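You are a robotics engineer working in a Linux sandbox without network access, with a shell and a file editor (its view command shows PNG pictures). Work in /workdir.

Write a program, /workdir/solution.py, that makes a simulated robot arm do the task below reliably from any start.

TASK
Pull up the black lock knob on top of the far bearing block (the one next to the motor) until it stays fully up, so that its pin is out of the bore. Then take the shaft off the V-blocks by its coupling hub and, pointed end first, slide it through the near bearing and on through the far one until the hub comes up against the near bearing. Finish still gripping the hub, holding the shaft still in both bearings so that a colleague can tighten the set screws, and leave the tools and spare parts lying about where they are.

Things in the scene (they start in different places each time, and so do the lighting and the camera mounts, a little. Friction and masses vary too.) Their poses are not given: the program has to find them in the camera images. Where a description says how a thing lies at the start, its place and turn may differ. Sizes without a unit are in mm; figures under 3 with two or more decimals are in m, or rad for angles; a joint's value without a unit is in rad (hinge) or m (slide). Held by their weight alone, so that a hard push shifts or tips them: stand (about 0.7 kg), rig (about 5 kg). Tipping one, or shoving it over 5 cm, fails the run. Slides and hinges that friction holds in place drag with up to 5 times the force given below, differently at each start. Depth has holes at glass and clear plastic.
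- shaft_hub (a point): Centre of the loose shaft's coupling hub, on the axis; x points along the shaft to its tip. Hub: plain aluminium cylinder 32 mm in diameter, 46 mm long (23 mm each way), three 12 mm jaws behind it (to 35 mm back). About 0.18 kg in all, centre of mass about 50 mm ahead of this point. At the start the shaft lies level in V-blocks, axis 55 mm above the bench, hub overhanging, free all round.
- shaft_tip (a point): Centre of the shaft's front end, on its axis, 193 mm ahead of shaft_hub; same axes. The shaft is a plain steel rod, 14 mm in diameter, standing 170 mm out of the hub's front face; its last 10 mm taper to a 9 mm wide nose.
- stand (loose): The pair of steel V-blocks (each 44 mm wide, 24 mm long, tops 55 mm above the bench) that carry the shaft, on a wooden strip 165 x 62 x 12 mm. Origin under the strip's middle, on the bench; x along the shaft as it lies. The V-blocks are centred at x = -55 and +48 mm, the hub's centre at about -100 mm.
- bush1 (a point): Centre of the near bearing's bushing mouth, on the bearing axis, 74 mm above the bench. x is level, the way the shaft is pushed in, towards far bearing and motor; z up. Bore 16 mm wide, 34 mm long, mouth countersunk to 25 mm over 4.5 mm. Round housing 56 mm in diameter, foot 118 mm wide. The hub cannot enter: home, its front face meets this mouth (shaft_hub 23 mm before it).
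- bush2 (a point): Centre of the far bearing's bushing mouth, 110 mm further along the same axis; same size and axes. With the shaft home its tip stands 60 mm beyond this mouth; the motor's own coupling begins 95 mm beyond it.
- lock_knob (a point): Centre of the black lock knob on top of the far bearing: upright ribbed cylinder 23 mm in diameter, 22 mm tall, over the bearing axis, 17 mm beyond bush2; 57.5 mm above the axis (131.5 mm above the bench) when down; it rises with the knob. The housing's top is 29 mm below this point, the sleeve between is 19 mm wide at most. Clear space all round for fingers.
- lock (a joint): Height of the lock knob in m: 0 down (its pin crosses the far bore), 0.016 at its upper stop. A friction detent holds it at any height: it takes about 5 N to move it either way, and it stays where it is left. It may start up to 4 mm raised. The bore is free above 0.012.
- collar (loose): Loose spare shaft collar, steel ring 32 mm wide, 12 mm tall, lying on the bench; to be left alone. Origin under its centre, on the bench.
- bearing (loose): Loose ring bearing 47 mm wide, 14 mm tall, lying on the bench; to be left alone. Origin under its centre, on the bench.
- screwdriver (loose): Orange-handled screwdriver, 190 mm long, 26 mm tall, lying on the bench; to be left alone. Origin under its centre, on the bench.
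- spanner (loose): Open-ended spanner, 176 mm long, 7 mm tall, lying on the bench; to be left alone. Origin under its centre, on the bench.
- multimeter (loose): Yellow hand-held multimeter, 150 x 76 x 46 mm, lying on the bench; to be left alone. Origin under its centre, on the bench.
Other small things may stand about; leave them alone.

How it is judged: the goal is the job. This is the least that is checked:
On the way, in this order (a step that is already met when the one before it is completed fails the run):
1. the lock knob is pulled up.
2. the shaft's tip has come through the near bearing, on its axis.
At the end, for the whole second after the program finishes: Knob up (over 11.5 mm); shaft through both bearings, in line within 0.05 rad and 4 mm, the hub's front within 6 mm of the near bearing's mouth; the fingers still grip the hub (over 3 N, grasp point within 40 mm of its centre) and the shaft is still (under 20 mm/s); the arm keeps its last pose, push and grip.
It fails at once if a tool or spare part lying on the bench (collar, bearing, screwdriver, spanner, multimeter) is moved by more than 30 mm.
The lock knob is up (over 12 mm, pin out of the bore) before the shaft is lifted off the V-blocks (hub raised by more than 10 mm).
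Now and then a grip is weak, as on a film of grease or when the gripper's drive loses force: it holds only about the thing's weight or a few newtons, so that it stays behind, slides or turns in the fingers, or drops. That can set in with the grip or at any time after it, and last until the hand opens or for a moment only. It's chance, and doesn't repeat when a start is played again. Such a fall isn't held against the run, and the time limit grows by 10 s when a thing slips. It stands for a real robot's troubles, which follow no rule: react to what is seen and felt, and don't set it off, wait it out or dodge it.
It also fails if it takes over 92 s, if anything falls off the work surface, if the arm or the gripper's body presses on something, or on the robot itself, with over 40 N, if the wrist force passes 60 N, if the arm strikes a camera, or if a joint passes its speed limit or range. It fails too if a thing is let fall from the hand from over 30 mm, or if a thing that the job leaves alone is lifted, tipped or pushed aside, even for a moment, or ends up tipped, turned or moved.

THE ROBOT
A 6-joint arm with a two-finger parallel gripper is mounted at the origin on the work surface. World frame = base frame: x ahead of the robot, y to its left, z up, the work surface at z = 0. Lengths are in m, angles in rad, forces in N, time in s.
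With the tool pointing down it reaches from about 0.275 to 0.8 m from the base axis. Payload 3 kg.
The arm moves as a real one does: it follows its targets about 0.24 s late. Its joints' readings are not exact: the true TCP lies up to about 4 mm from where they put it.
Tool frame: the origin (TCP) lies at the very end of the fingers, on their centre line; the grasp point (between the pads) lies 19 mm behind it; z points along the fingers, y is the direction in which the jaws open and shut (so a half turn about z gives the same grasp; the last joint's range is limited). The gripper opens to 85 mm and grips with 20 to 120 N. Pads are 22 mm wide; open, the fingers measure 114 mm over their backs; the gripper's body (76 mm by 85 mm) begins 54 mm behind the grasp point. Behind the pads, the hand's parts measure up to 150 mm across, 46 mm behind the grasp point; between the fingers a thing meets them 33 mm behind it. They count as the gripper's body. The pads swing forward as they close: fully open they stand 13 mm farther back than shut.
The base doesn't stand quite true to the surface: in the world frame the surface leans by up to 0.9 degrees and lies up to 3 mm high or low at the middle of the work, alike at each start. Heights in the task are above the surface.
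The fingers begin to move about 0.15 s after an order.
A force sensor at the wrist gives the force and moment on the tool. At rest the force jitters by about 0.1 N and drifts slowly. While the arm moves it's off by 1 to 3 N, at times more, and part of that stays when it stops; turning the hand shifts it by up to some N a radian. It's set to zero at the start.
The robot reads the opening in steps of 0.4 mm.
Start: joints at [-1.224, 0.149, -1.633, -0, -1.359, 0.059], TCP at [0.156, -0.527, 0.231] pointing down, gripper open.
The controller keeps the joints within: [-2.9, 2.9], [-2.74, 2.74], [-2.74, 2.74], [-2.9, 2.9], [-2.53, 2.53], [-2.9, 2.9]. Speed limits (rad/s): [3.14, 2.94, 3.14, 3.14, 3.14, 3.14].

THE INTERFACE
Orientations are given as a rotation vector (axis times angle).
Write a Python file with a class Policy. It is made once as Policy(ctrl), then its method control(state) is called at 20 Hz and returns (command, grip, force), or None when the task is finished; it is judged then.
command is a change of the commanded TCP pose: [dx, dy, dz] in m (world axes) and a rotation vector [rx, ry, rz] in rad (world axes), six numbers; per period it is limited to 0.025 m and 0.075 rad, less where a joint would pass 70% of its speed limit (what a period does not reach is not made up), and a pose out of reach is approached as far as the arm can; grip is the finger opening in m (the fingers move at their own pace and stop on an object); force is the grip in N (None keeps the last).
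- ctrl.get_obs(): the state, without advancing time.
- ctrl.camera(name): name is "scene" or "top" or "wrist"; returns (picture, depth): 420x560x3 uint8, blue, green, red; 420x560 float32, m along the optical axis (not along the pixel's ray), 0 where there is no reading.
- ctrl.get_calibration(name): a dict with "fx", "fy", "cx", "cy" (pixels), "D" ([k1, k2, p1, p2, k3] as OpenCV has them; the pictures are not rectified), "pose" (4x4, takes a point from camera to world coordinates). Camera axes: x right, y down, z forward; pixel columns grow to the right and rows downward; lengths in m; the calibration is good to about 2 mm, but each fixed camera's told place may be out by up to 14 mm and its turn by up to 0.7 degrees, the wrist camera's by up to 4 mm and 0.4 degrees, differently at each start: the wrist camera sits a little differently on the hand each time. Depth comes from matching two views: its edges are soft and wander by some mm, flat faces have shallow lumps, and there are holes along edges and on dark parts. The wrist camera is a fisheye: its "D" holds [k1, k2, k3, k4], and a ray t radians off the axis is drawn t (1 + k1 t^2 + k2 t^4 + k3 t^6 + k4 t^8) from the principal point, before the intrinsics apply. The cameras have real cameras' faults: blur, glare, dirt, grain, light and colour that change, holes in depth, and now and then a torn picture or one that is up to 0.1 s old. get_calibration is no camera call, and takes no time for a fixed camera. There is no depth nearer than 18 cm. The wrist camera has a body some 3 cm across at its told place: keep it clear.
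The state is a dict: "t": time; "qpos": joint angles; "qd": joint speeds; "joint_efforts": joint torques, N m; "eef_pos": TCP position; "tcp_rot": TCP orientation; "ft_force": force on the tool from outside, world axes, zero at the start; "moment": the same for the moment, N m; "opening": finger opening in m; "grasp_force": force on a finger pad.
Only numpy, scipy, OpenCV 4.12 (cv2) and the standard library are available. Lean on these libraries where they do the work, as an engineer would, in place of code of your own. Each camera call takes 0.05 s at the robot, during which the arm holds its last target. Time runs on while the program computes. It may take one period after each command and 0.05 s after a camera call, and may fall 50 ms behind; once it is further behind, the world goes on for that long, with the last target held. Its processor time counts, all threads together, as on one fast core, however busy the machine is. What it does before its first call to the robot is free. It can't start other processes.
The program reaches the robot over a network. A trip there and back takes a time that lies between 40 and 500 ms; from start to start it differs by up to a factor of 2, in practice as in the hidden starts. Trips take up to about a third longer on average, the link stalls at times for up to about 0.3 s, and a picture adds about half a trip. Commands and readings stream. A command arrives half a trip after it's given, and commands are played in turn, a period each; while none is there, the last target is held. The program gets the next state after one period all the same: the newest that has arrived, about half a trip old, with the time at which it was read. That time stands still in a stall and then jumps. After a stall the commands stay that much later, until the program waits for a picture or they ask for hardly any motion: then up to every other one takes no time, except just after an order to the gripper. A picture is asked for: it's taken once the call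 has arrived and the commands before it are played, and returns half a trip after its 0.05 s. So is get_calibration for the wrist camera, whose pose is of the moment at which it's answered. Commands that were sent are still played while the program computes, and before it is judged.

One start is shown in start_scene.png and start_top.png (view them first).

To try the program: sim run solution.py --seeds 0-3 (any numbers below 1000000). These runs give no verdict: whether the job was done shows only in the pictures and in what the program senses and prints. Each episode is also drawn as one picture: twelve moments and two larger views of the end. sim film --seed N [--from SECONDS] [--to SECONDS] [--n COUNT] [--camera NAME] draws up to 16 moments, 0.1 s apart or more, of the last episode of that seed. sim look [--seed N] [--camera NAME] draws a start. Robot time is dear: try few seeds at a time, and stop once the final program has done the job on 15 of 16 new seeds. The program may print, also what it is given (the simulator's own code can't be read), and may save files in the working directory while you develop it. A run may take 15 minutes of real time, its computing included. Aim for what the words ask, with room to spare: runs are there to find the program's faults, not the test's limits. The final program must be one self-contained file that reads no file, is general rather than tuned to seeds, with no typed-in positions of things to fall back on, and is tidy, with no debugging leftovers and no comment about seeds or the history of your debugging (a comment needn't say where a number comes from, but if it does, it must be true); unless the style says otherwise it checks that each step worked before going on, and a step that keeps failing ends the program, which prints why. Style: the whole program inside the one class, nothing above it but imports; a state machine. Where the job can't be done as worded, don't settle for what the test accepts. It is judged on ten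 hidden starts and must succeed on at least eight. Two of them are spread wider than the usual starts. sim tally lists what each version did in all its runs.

View /workdir/start_scene.png

View /workdir/start_top.png

```bash
cd /workdir; ls -la; sim --help; sim run --help; sim look --help; sim film --help; nproc; python3 -c "import matplotlib; print(matplotlib.__version__)"
```

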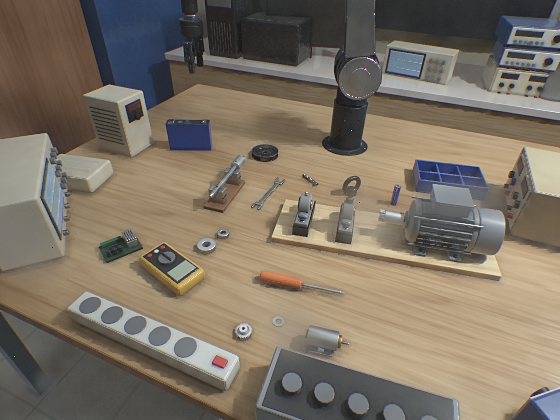

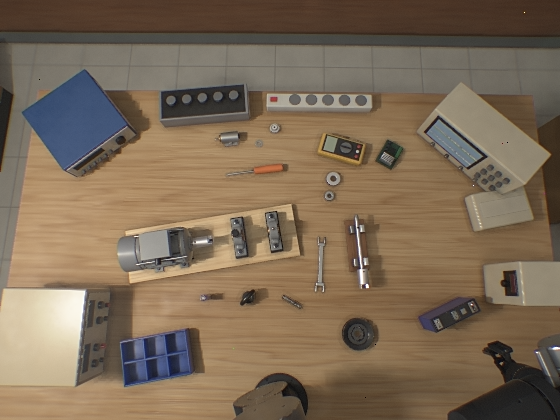

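```text
total 632
drwxr-xr-x  3 agent agent   4096 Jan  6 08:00 .
drwxr-xr-x 23 root  root    4096 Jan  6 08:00 ..
drwxr-xr-x  2 agent agent   4096 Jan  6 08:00 pics
-rw-r--r--  1 agent agent 342723 Jan  1  1970 start_scene.png
-rw-r--r--  1 agent agent 288539 Jan  1  1970 start_top.png
usage: sim [-h] {run,look,film,tally} ...

positional arguments:
  {run,look,film,tally}

options:
  -h, --help            show this help message and exit
usage: sim run [-h] [--seeds SEEDS] [--film] program

positional arguments:
  program

options:
  -h, --help     show this help message and exit
  --seeds SEEDS
  --film
usage: sim look [-h] [--seed SEED] [--camera CAMERA]

options:
  -h, --help       show this help message and exit
  --seed SEED
  --camera CAMERA
usage: sim film [-h] [--seed SEED] [--from START] [--to STOP] [--n N]
                [--camera CAMERA]

options:
  -h, --help       show this help message and exit
  --seed SEED
  --from START
  --to STOP
  --n N
  --camera CAMERA
4
Traceback (most recent call last):
  File "<string>", line 1, in <module>
    import matplotlib; print(matplotlib.__version__)
    ^^^^^^^^^^^^^^^^^
ModuleNotFoundError: No module named 'matplotlib'
```

```bash
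cd /workdir; for s in 0 1 2 3 4 5; do sim look --seed $s --camera top; done; sim look --seed 0 --camera wrist; sim look --seed 1; ls pics; sim tally
```

```text
picture: /workdir/pics/look_1.png
picture: /workdir/pics/look_2.png
picture: /workdir/pics/look_3.png
picture: /workdir/pics/look_4.png
picture: /workdir/pics/look_5.png
picture: /workdir/pics/look_6.png
picture: /workdir/pics/look_7.png
picture: /workdir/pics/look_8.png
look_1.png
look_2.png
look_3.png
look_4.png
look_5.png
look_6.png
look_7.png
look_8.png
no runs yet
```

```bash
cd /workdir; python3 -c "
import cv2,numpy as np
im=[cv2.imread(f'pics/look_{i}.png') for i in range(1,9)]
print([i.shape for i in im])
cv2.imwrite('m.png',np.vstack([np.hstack(im[0:3]),np.hstack(im[3:6])]))
"
```

View /workdir/m.png

View /workdir/pics/look_7.png

View /workdir/pics/look_8.png

```text
[(420, 560, 3), (420, 560, 3), (420, 560, 3), (420, 560, 3), (420, 560, 3), (420, 560, 3), (420, 560, 3), (420, 560, 3)]
```

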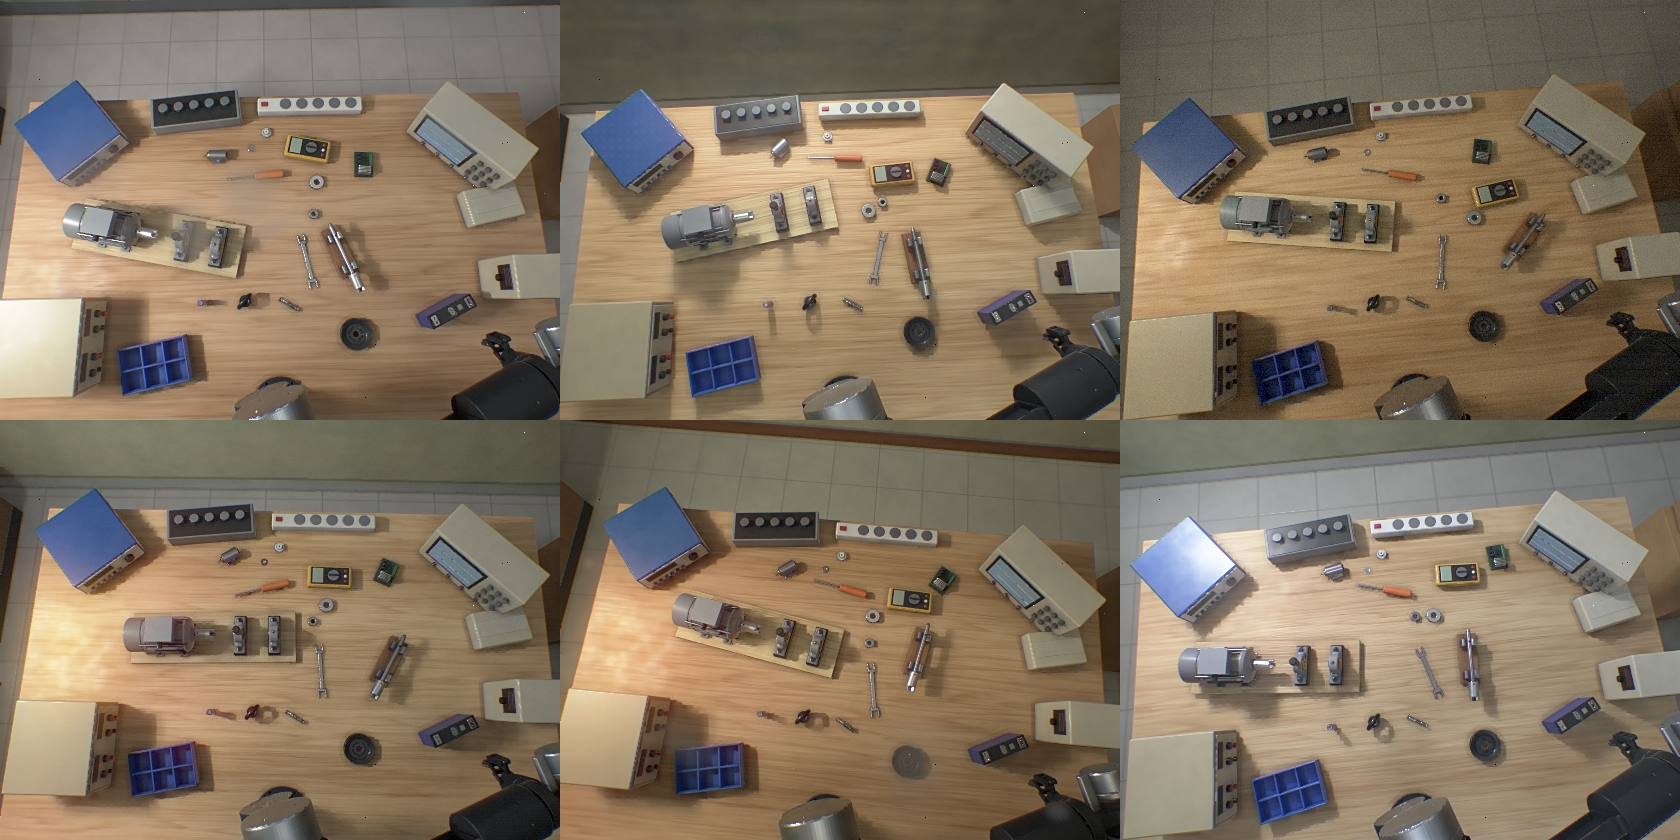

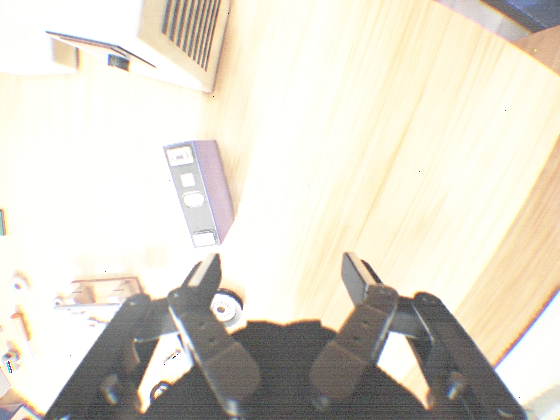

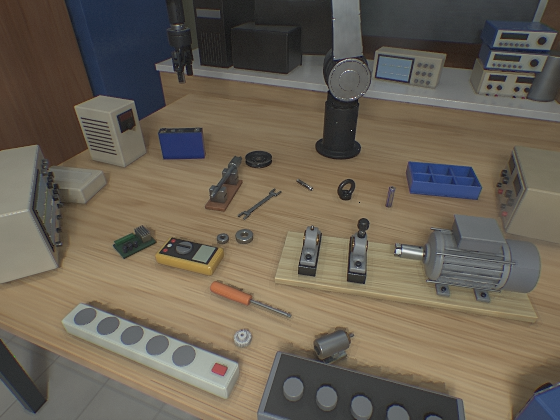

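```bash
cd /workdir; mkdir -p data; cat > probe.py <<'E'
import numpy as np, pickle, time, os
from scipy.spatial.transform import Rotation as R
class Policy:
    def __init__(s, ctrl):
        s.c=ctrl; s.g=s.run(); s.log=[]
    def control(s, st):
        s.st=st
        return next(s.g,None)
    def snap(s,n):
        t0=s.c.get_obs()['t']
        im,d=s.c.camera(n); cal=s.c.get_calibration(n); o=s.c.get_obs()
        s.log.append(dict(n=n,im=im,d=d,cal=cal,o=o)); print(n,t0,o['t'])
    def move(s,p,r,T):
        n=int(T*20); p0=s.p.copy(); r0=s.r; dr=(r*r0.inv()).as_rotvec(); u0=0
        for i in range(1,n+1):
            x=i/n;u=x*x*(3-2*x)
            yield np.r_[(p-p0)*(u-u0),dr*(u-u0)],0.085,None
            u0=u
        s.p=np.array(p);s.r=r
        for i in range(14):
            yield np.zeros(6),0.085,None
        print('err',s.st['t'],s.st['eef_pos']-p,s.st['qpos'],s.st['ft_force'])
    def run(s):
        print(s.st)
        s.p=np.array(s.st['eef_pos']); s.r=R.from_rotvec(s.st['tcp_rot'])
        print(s.r.as_matrix())
        for n in ['top','top','scene','wrist']: s.snap(n)
        for l in s.log[1:]: print(l['cal'])
        T=np.eye(4);T[:3,:3]=s.r.as_matrix();T[:3,3]=s.p
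        print(np.linalg.inv(T)@s.log[-1]['cal']['pose'])
        k=len(os.listdir('data'))
        pickle.dump(s.log,open(f'data/p{k}.pkl','wb'))
        yield np.zeros(6),0.085,None
E
sim run probe.py --seeds 0
```

```text
seed 0: ran (2.32 s)
  peaks (forces smoothed over 0.04 s; joint_speed as a share of its limit): {'wrist_N': 0.03, 'joint_speed': 0.0}
  printed:
    {'t': 0.0, 'qpos': array([-1.22412126e+00,  1.49600958e-01, -1.63349713e+00,  8.88062940e-05,
           -1.35949411e+00,  5.88399375e-02]), 'qd': array([ 8.59929575e-05, -3.97485317e-04, -1.39080196e-04,  1.42518029e-04,
           -1.56131731e-03, -7.55839327e-04]), 'joint_efforts': array([-9.56197662e-03, -3.50146243e+01,  2.52478989e+01, -7.41852058e-01,
           -4.65821732e-02,  1.87961595e-02]), 'eef_pos': array([ 0.15606599, -0.52715732,  0.2307755 ]), 'tcp_rot': array([-2.51656108e+00,  1.87952452e+00,  1.23575629e-03]), 'ft_force': array([0., 0., 0.]), 'moment': array([-8.55757320e-05, -1.20407789e-03,  7.28359237e-04]), 'grasp_force': 0.0, 'opening': 0.085426}
    [[ 2.83859051e-01 -9.58865983e-01 -2.57953187e-04]
     [-9.58865493e-01 -2.83859167e-01  9.69584051e-04]
     [-1.00292354e-03 -2.78827995e-05 -9.99999497e-01]]
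    top 0.0 0.1417
    top 0.1417 0.375
    scene 0.375 0.5667
    wrist 0.5667 0.8417
    {'fx': 377.475, 'fy': 377.06666666666666, 'cx': 287.94083333333333, 'cy': 210.02499999999998, 'D': array([-5.457e-02,  6.415e-02,  2.800e-04, -1.000e-05, -2.073e-02]), 'pose': array([[-0.03044747, -0.97454273,  0.22212479,  0.33036727],
           [-0.99952008,  0.02841691, -0.01233254, -0.02256268],
           [ 0.00570649, -0.22239368, -0.97494025,  1.21884087],
           [ 0.        ,  0.        ,  0.        ,  1.        ]])}
    {'fx': 360.6575, 'fy': 360.6575, 'cx': 279.5, 'cy': 209.5, 'D': array([-0.,  0.,  0.,  0.,  0.]), 'pose': array([[-0.40221162,  0.55688488, -0.72670836,  1.23171371],
           [ 0.91554277,  0.24698032, -0.31746205,  0.27116365],
           [ 0.00269285, -0.79301951, -0.60919028,  0.66036642],
           [ 0.        ,  0.        ,  0.        ,  1.        ]])}
    {'fx': 207.41875000000002, 'fy': 207.9, 'cx': 279.5, 'cy': 209.5, 'D': array([0.3497, 0.0012, 0.    , 0.    ]), 'pose': array([[-9.59124504e-01, -2.69328756e-01, -8.68458795e-02,
             1.78525947e-01],
           [-2.82983100e-01,  9.11897327e-01,  2.97260543e-01,
            -6.03247022e-01],
           [-8.66286885e-04,  3.09685787e-01, -9.50838558e-01,
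             3.72412010e-01],
           [ 0.00000000e+00,  0.00000000e+00,  0.00000000e+00,
             1.00000000e+00]])}
    [[-9.12573165e-04 -9.51148876e-01 -3.08731248e-01  7.91932022e-02]
     [ 9.99999231e-01 -6.08868539e-04 -1.08005859e-03  5.87235884e-05]
     [ 8.39319771e-04 -3.08731996e-01  9.51148700e-01 -1.41716007e-01]
     [ 0.00000000e+00  0.00000000e+00  0.00000000e+00  1.00000000e+00]]
seed 0 drawn, picture: /workdir/pics/film_1_0.png
1 run
```

```bash
cd /workdir; cat > vis.py <<'E'
import numpy as np, cv2, pickle
def rays(cal,fish):
    K=np.array([[cal['fx'],0,cal['cx']],[0,cal['fy'],cal['cy']],[0,0,1.]])
    uv=np.stack(np.meshgrid(np.arange(560.),np.arange(420.)),-1).reshape(-1,1,2)
    n=(cv2.fisheye.undistortPoints(uv,K,np.array(cal['D'][:4])) if fish else cv2.undistortPoints(uv,K,np.array(cal['D']))).reshape(420,560,2)
    return np.dstack([n,np.ones((420,560))])
def cloud(l):
    P=rays(l['cal'],l['n']=='wrist')*l['d'][...,None]
    T=l['cal']['pose']; return P@T[:3,:3].T+T[:3,3], l['d']>0
def plane(P):
    P=P[(abs(P[:,2])<0.03)&(P[:,0]>0.15)&(P[:,0]<0.85)&(abs(P[:,1])<0.55)]
    A=np.c_[P[:,:2],np.ones(len(P))]; c=np.array([0,0,np.median(P[:,2])])
    for th in [0.015,0.008,0.005,0.003,0.003]:
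        m=abs(A@c-P[:,2])<th; c=np.linalg.lstsq(A[m],P[m,2],rcond=None)[0]
    return c,np.std((A@c-P[:,2])[m]),m.mean()
def hcol(l,top=0.15):
    P,v=cloud(l); c,sd,fr=plane(P[v]); print(l['n'],c,c@[.5,0,1],sd,fr)
    h=P[...,2]-P[...,0]*c[0]-P[...,1]*c[1]-c[2]
    im=cv2.applyColorMap(np.clip((h+0.01)/top*255,0,255).astype(np.uint8),cv2.COLORMAP_TURBO); im[~v]=0
    return im
E
python3 -c "
from vis import *
L=pickle.load(open('data/p0.pkl','rb'))
o=[np.hstack([l['im'],hcol(l)]) for l in L]
cv2.imwrite('m.png',np.vstack([cv2.resize(np.hstack([L[0]['im'][130:340,40:420],hcol(L[0])[130:340,40:420]]),(1680,464),interpolation=0),cv2.resize(o[2],(1680,630)),cv2.resize(o[3],(1680,630))]))
"
```

View /workdir/m.png

```text
top [ 0.00427399 -0.00638256 -0.00044952] 0.0016874708202007684 0.0016517795935586954 0.5125011255515203
top [ 0.00457414 -0.00637282 -0.00059197] 0.001695099036388464 0.001650911677515997 0.5152533725484312
scene [-8.46916440e-04 -8.33742317e-05  1.03094660e-02] 0.009886007782029752 0.0014577952375317382 0.7541922732466569
wrist [ 0.01339614 -0.01132183 -0.0068555 ] -0.0001574295751715386 0.0010646605884856908 0.9426338255652976
top [ 0.00427399 -0.00638256 -0.00044952] 0.0016874708202007684 0.0016517795935586954 0.5125011255515203
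```

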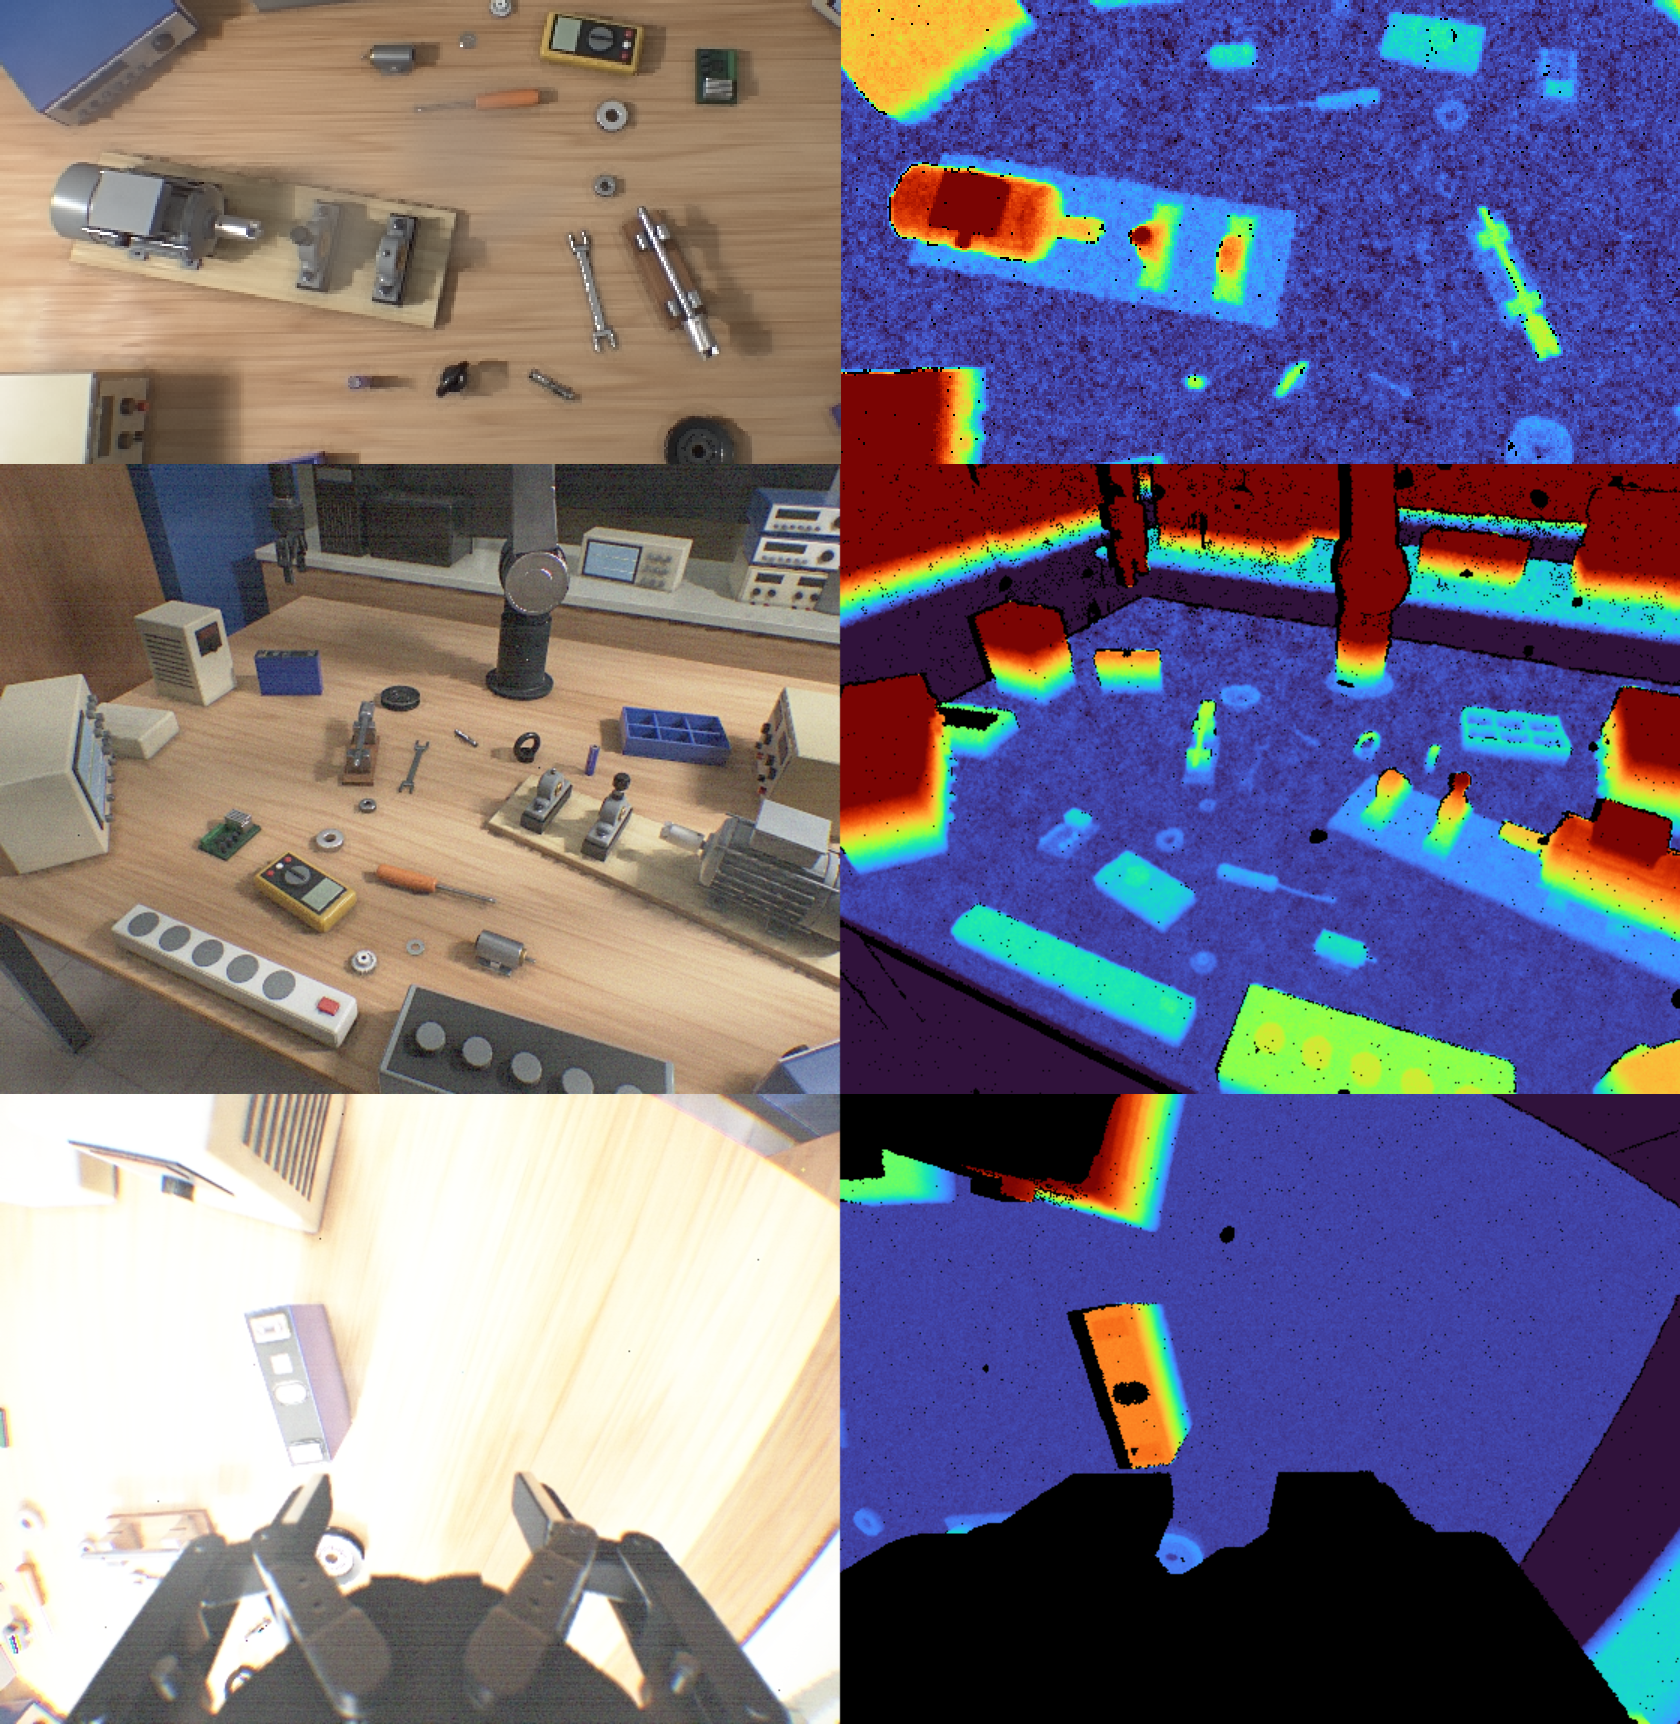

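```bash
cd /workdir; cat >> vis.py <<'E'
def pts(l):
    P,v=cloud(l); c,sd,fr=plane(P[v]); P=P[v]; P[:,2]-=P[:,:2]@c[:2]+c[2]; return P
def hmap(P,x0,y0,nx,ny,res):
    i=((P[:,0]-x0)/res+.5).astype(int); j=((P[:,1]-y0)/res+.5).astype(int); m=(i>=0)&(i<nx)&(j>=0)&(j<ny)
    H=np.full((ny,nx),-1.,np.float32); np.maximum.at(H,(j[m],i[m]),P[m,2]); return H
def rigmodel(x,y):
    h=np.zeros_like(x)
    h[(x>-.06)&(x<.44)&(abs(y)<.08)]=.018
    for x0 in (0,.11):
        s=(x>x0)&(x<x0+.034)
        h[s&(abs(y)<.059)]=.06
        h[s&(abs(y)<.028)]=.098
    h[np.hypot(x-.127,y)<.012]=.143
    h[(x>.205)&(x<.26)&(abs(y)<.016)]=.088
    h[(x>.26)&(x<.46)&(abs(y)<.055)]=.125
    return h
def shaftmodel(x,y):
    h=np.zeros_like(x)
    h[(abs(x-.1)<.0825)&(abs(y)<.031)]=.012
    for x0 in (.045,.148): h[(abs(x-x0)<.012)&(abs(y)<.022)]=.053
    h[(x>0)&(x<.193)&(abs(y)<.007)]=.06
    h[(x>-.033)&(x<.023)&(abs(y)<.016)]=.068
    return h
def match(H,x0,y0,res,model,box):
    best=[]; cx=(box[0]+box[1])/2; n=int(np.hypot(box[1]-cx,box[2])/res)+1
    X,Y=np.meshgrid(np.arange(-n,n+1)*res,np.arange(-n,n+1)*res)
    for a in np.radians(np.arange(0,360,3)):
        x=X*np.cos(a)+Y*np.sin(a)+cx; y=-X*np.sin(a)+Y*np.cos(a)
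        M=((x>box[0])&(x<box[1])&(abs(y)<box[2])).astype(np.float32)
        r=cv2.matchTemplate(H,model(x,y).astype(np.float32),cv2.TM_SQDIFF,mask=M)/M.sum()
        v,_,loc,_=cv2.minMaxLoc(r)
        best.append((np.sqrt(v),x0+(loc[0]+n)*res-cx*np.cos(a),y0+(loc[1]+n)*res-cx*np.sin(a),a))
    return min(best)
def coarse(l):
    H=hmap(pts(l),0.05,-.65,225,325,.004)
    H=np.where(H<-.5,np.maximum(cv2.dilate(H,np.ones((3,3))),0),H).astype(np.float32)
    return match(H,.05,-.65,.004,rigmodel,(-.05,.32,.075)),match(H,.05,-.65,.004,shaftmodel,(-.05,.21,.04))
E
cat > probe.py <<'E'
import numpy as np, pickle, time, os, sys
sys.path.insert(0,'/workdir')
from scipy.spatial.transform import Rotation as R
E
cat vis.py >> probe.py; cat >> probe.py <<'E'
def down(a): return R.from_euler('z',a)*R.from_euler('x',np.pi)
class Policy:
    def __init__(s, ctrl):
        s.c=ctrl; s.g=s.run(); s.log=[]; s.grip=0.085; s.tr=[]
    def control(s, st):
        s.st=st; s.tr.append((st,s.p.copy() if hasattr(s,'p') else None))
        return next(s.g,None)
    def snap(s,n,tag=''):
        t0=s.c.get_obs()['t']
        im,d=s.c.camera(n); cal=s.c.get_calibration(n); o=s.c.get_obs()
        s.log.append(dict(n=n,im=im,d=d,cal=cal,o=o,tag=tag)); print(n,t0,o['t'])
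    def move(s,p,r,T):
        n=int(T*20); p0=s.p.copy(); r0=s.r; dr=(r*r0.inv()).as_rotvec(); u0=0
        for i in range(1,n+1):
            x=i/n;u=x*x*(3-2*x)
            s.p=p0+(p-p0)*u
            yield np.r_[(p-p0)*(u-u0),dr*(u-u0)],s.grip,None
            u0=u
        s.p=np.array(p);s.r=r
        for i in range(14):
            yield np.zeros(6),s.grip,None
        print('err',s.st['t'],(s.st['eef_pos']-p).round(4),(R.from_rotvec(s.st['tcp_rot'])*r.inv()).as_rotvec().round(4),s.st['qpos'].round(2),s.st['ft_force'].round(2))
    def run(s):
        s.p=np.array(s.st['eef_pos']); s.r=R.from_rotvec(s.st['tcp_rot'])
        s.snap('top'); t=time.process_time()
        rig,sh=coarse(s.log[0]); print(rig,sh,time.process_time()-t)
        s.rig=rig
        def at(f,x,z): return np.array([f[1]+x*np.cos(f[3]),f[2]+x*np.sin(f[3]),z])
        yield from s.move(at(sh,.02,.20),down(sh[3]),2); s.snap('wrist','shaft')
        yield from s.move(at(sh,.02,.14),down(sh[3]),.7); s.snap('wrist','shaft')
        yield from s.move(at(sh,.02,.21),down(sh[3]),.7)
        yield from s.move(at(rig,-.03,.21),down(rig[3]),2); s.snap('wrist','rig')
        yield from s.move(at(rig,.06,.21),down(rig[3]),1); s.snap('wrist','rig')
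        yield from s.move(at(rig,-.05,.17),down(rig[3]),1); s.snap('wrist','rig')
        s.grip=0.03
        yield from s.move(at(rig,-.12,.14),down(rig[3]),1); s.snap('wrist','rig')
        k=len(os.listdir('data'))
        pickle.dump((s.log,rig,sh,s.tr),open(f'data/q{k}.pkl','wb'))
        yield np.zeros(6),0.085,None
E
python3 -c "
from vis import *
import time
L=pickle.load(open('data/p0.pkl','rb'));t=time.time()
print(coarse(L[0]),time.time()-t)"
```

```text
((np.float64(0.021153898682816422), np.float64(0.4859319217396025), np.float64(0.17395007390093628), np.float64(1.361356816555577)), (np.float64(0.01423958276790311), np.float64(0.3713135658802239), np.float64(-0.23866943596362403), np.float64(0.3665191429188092))) 1.3637430667877197
```

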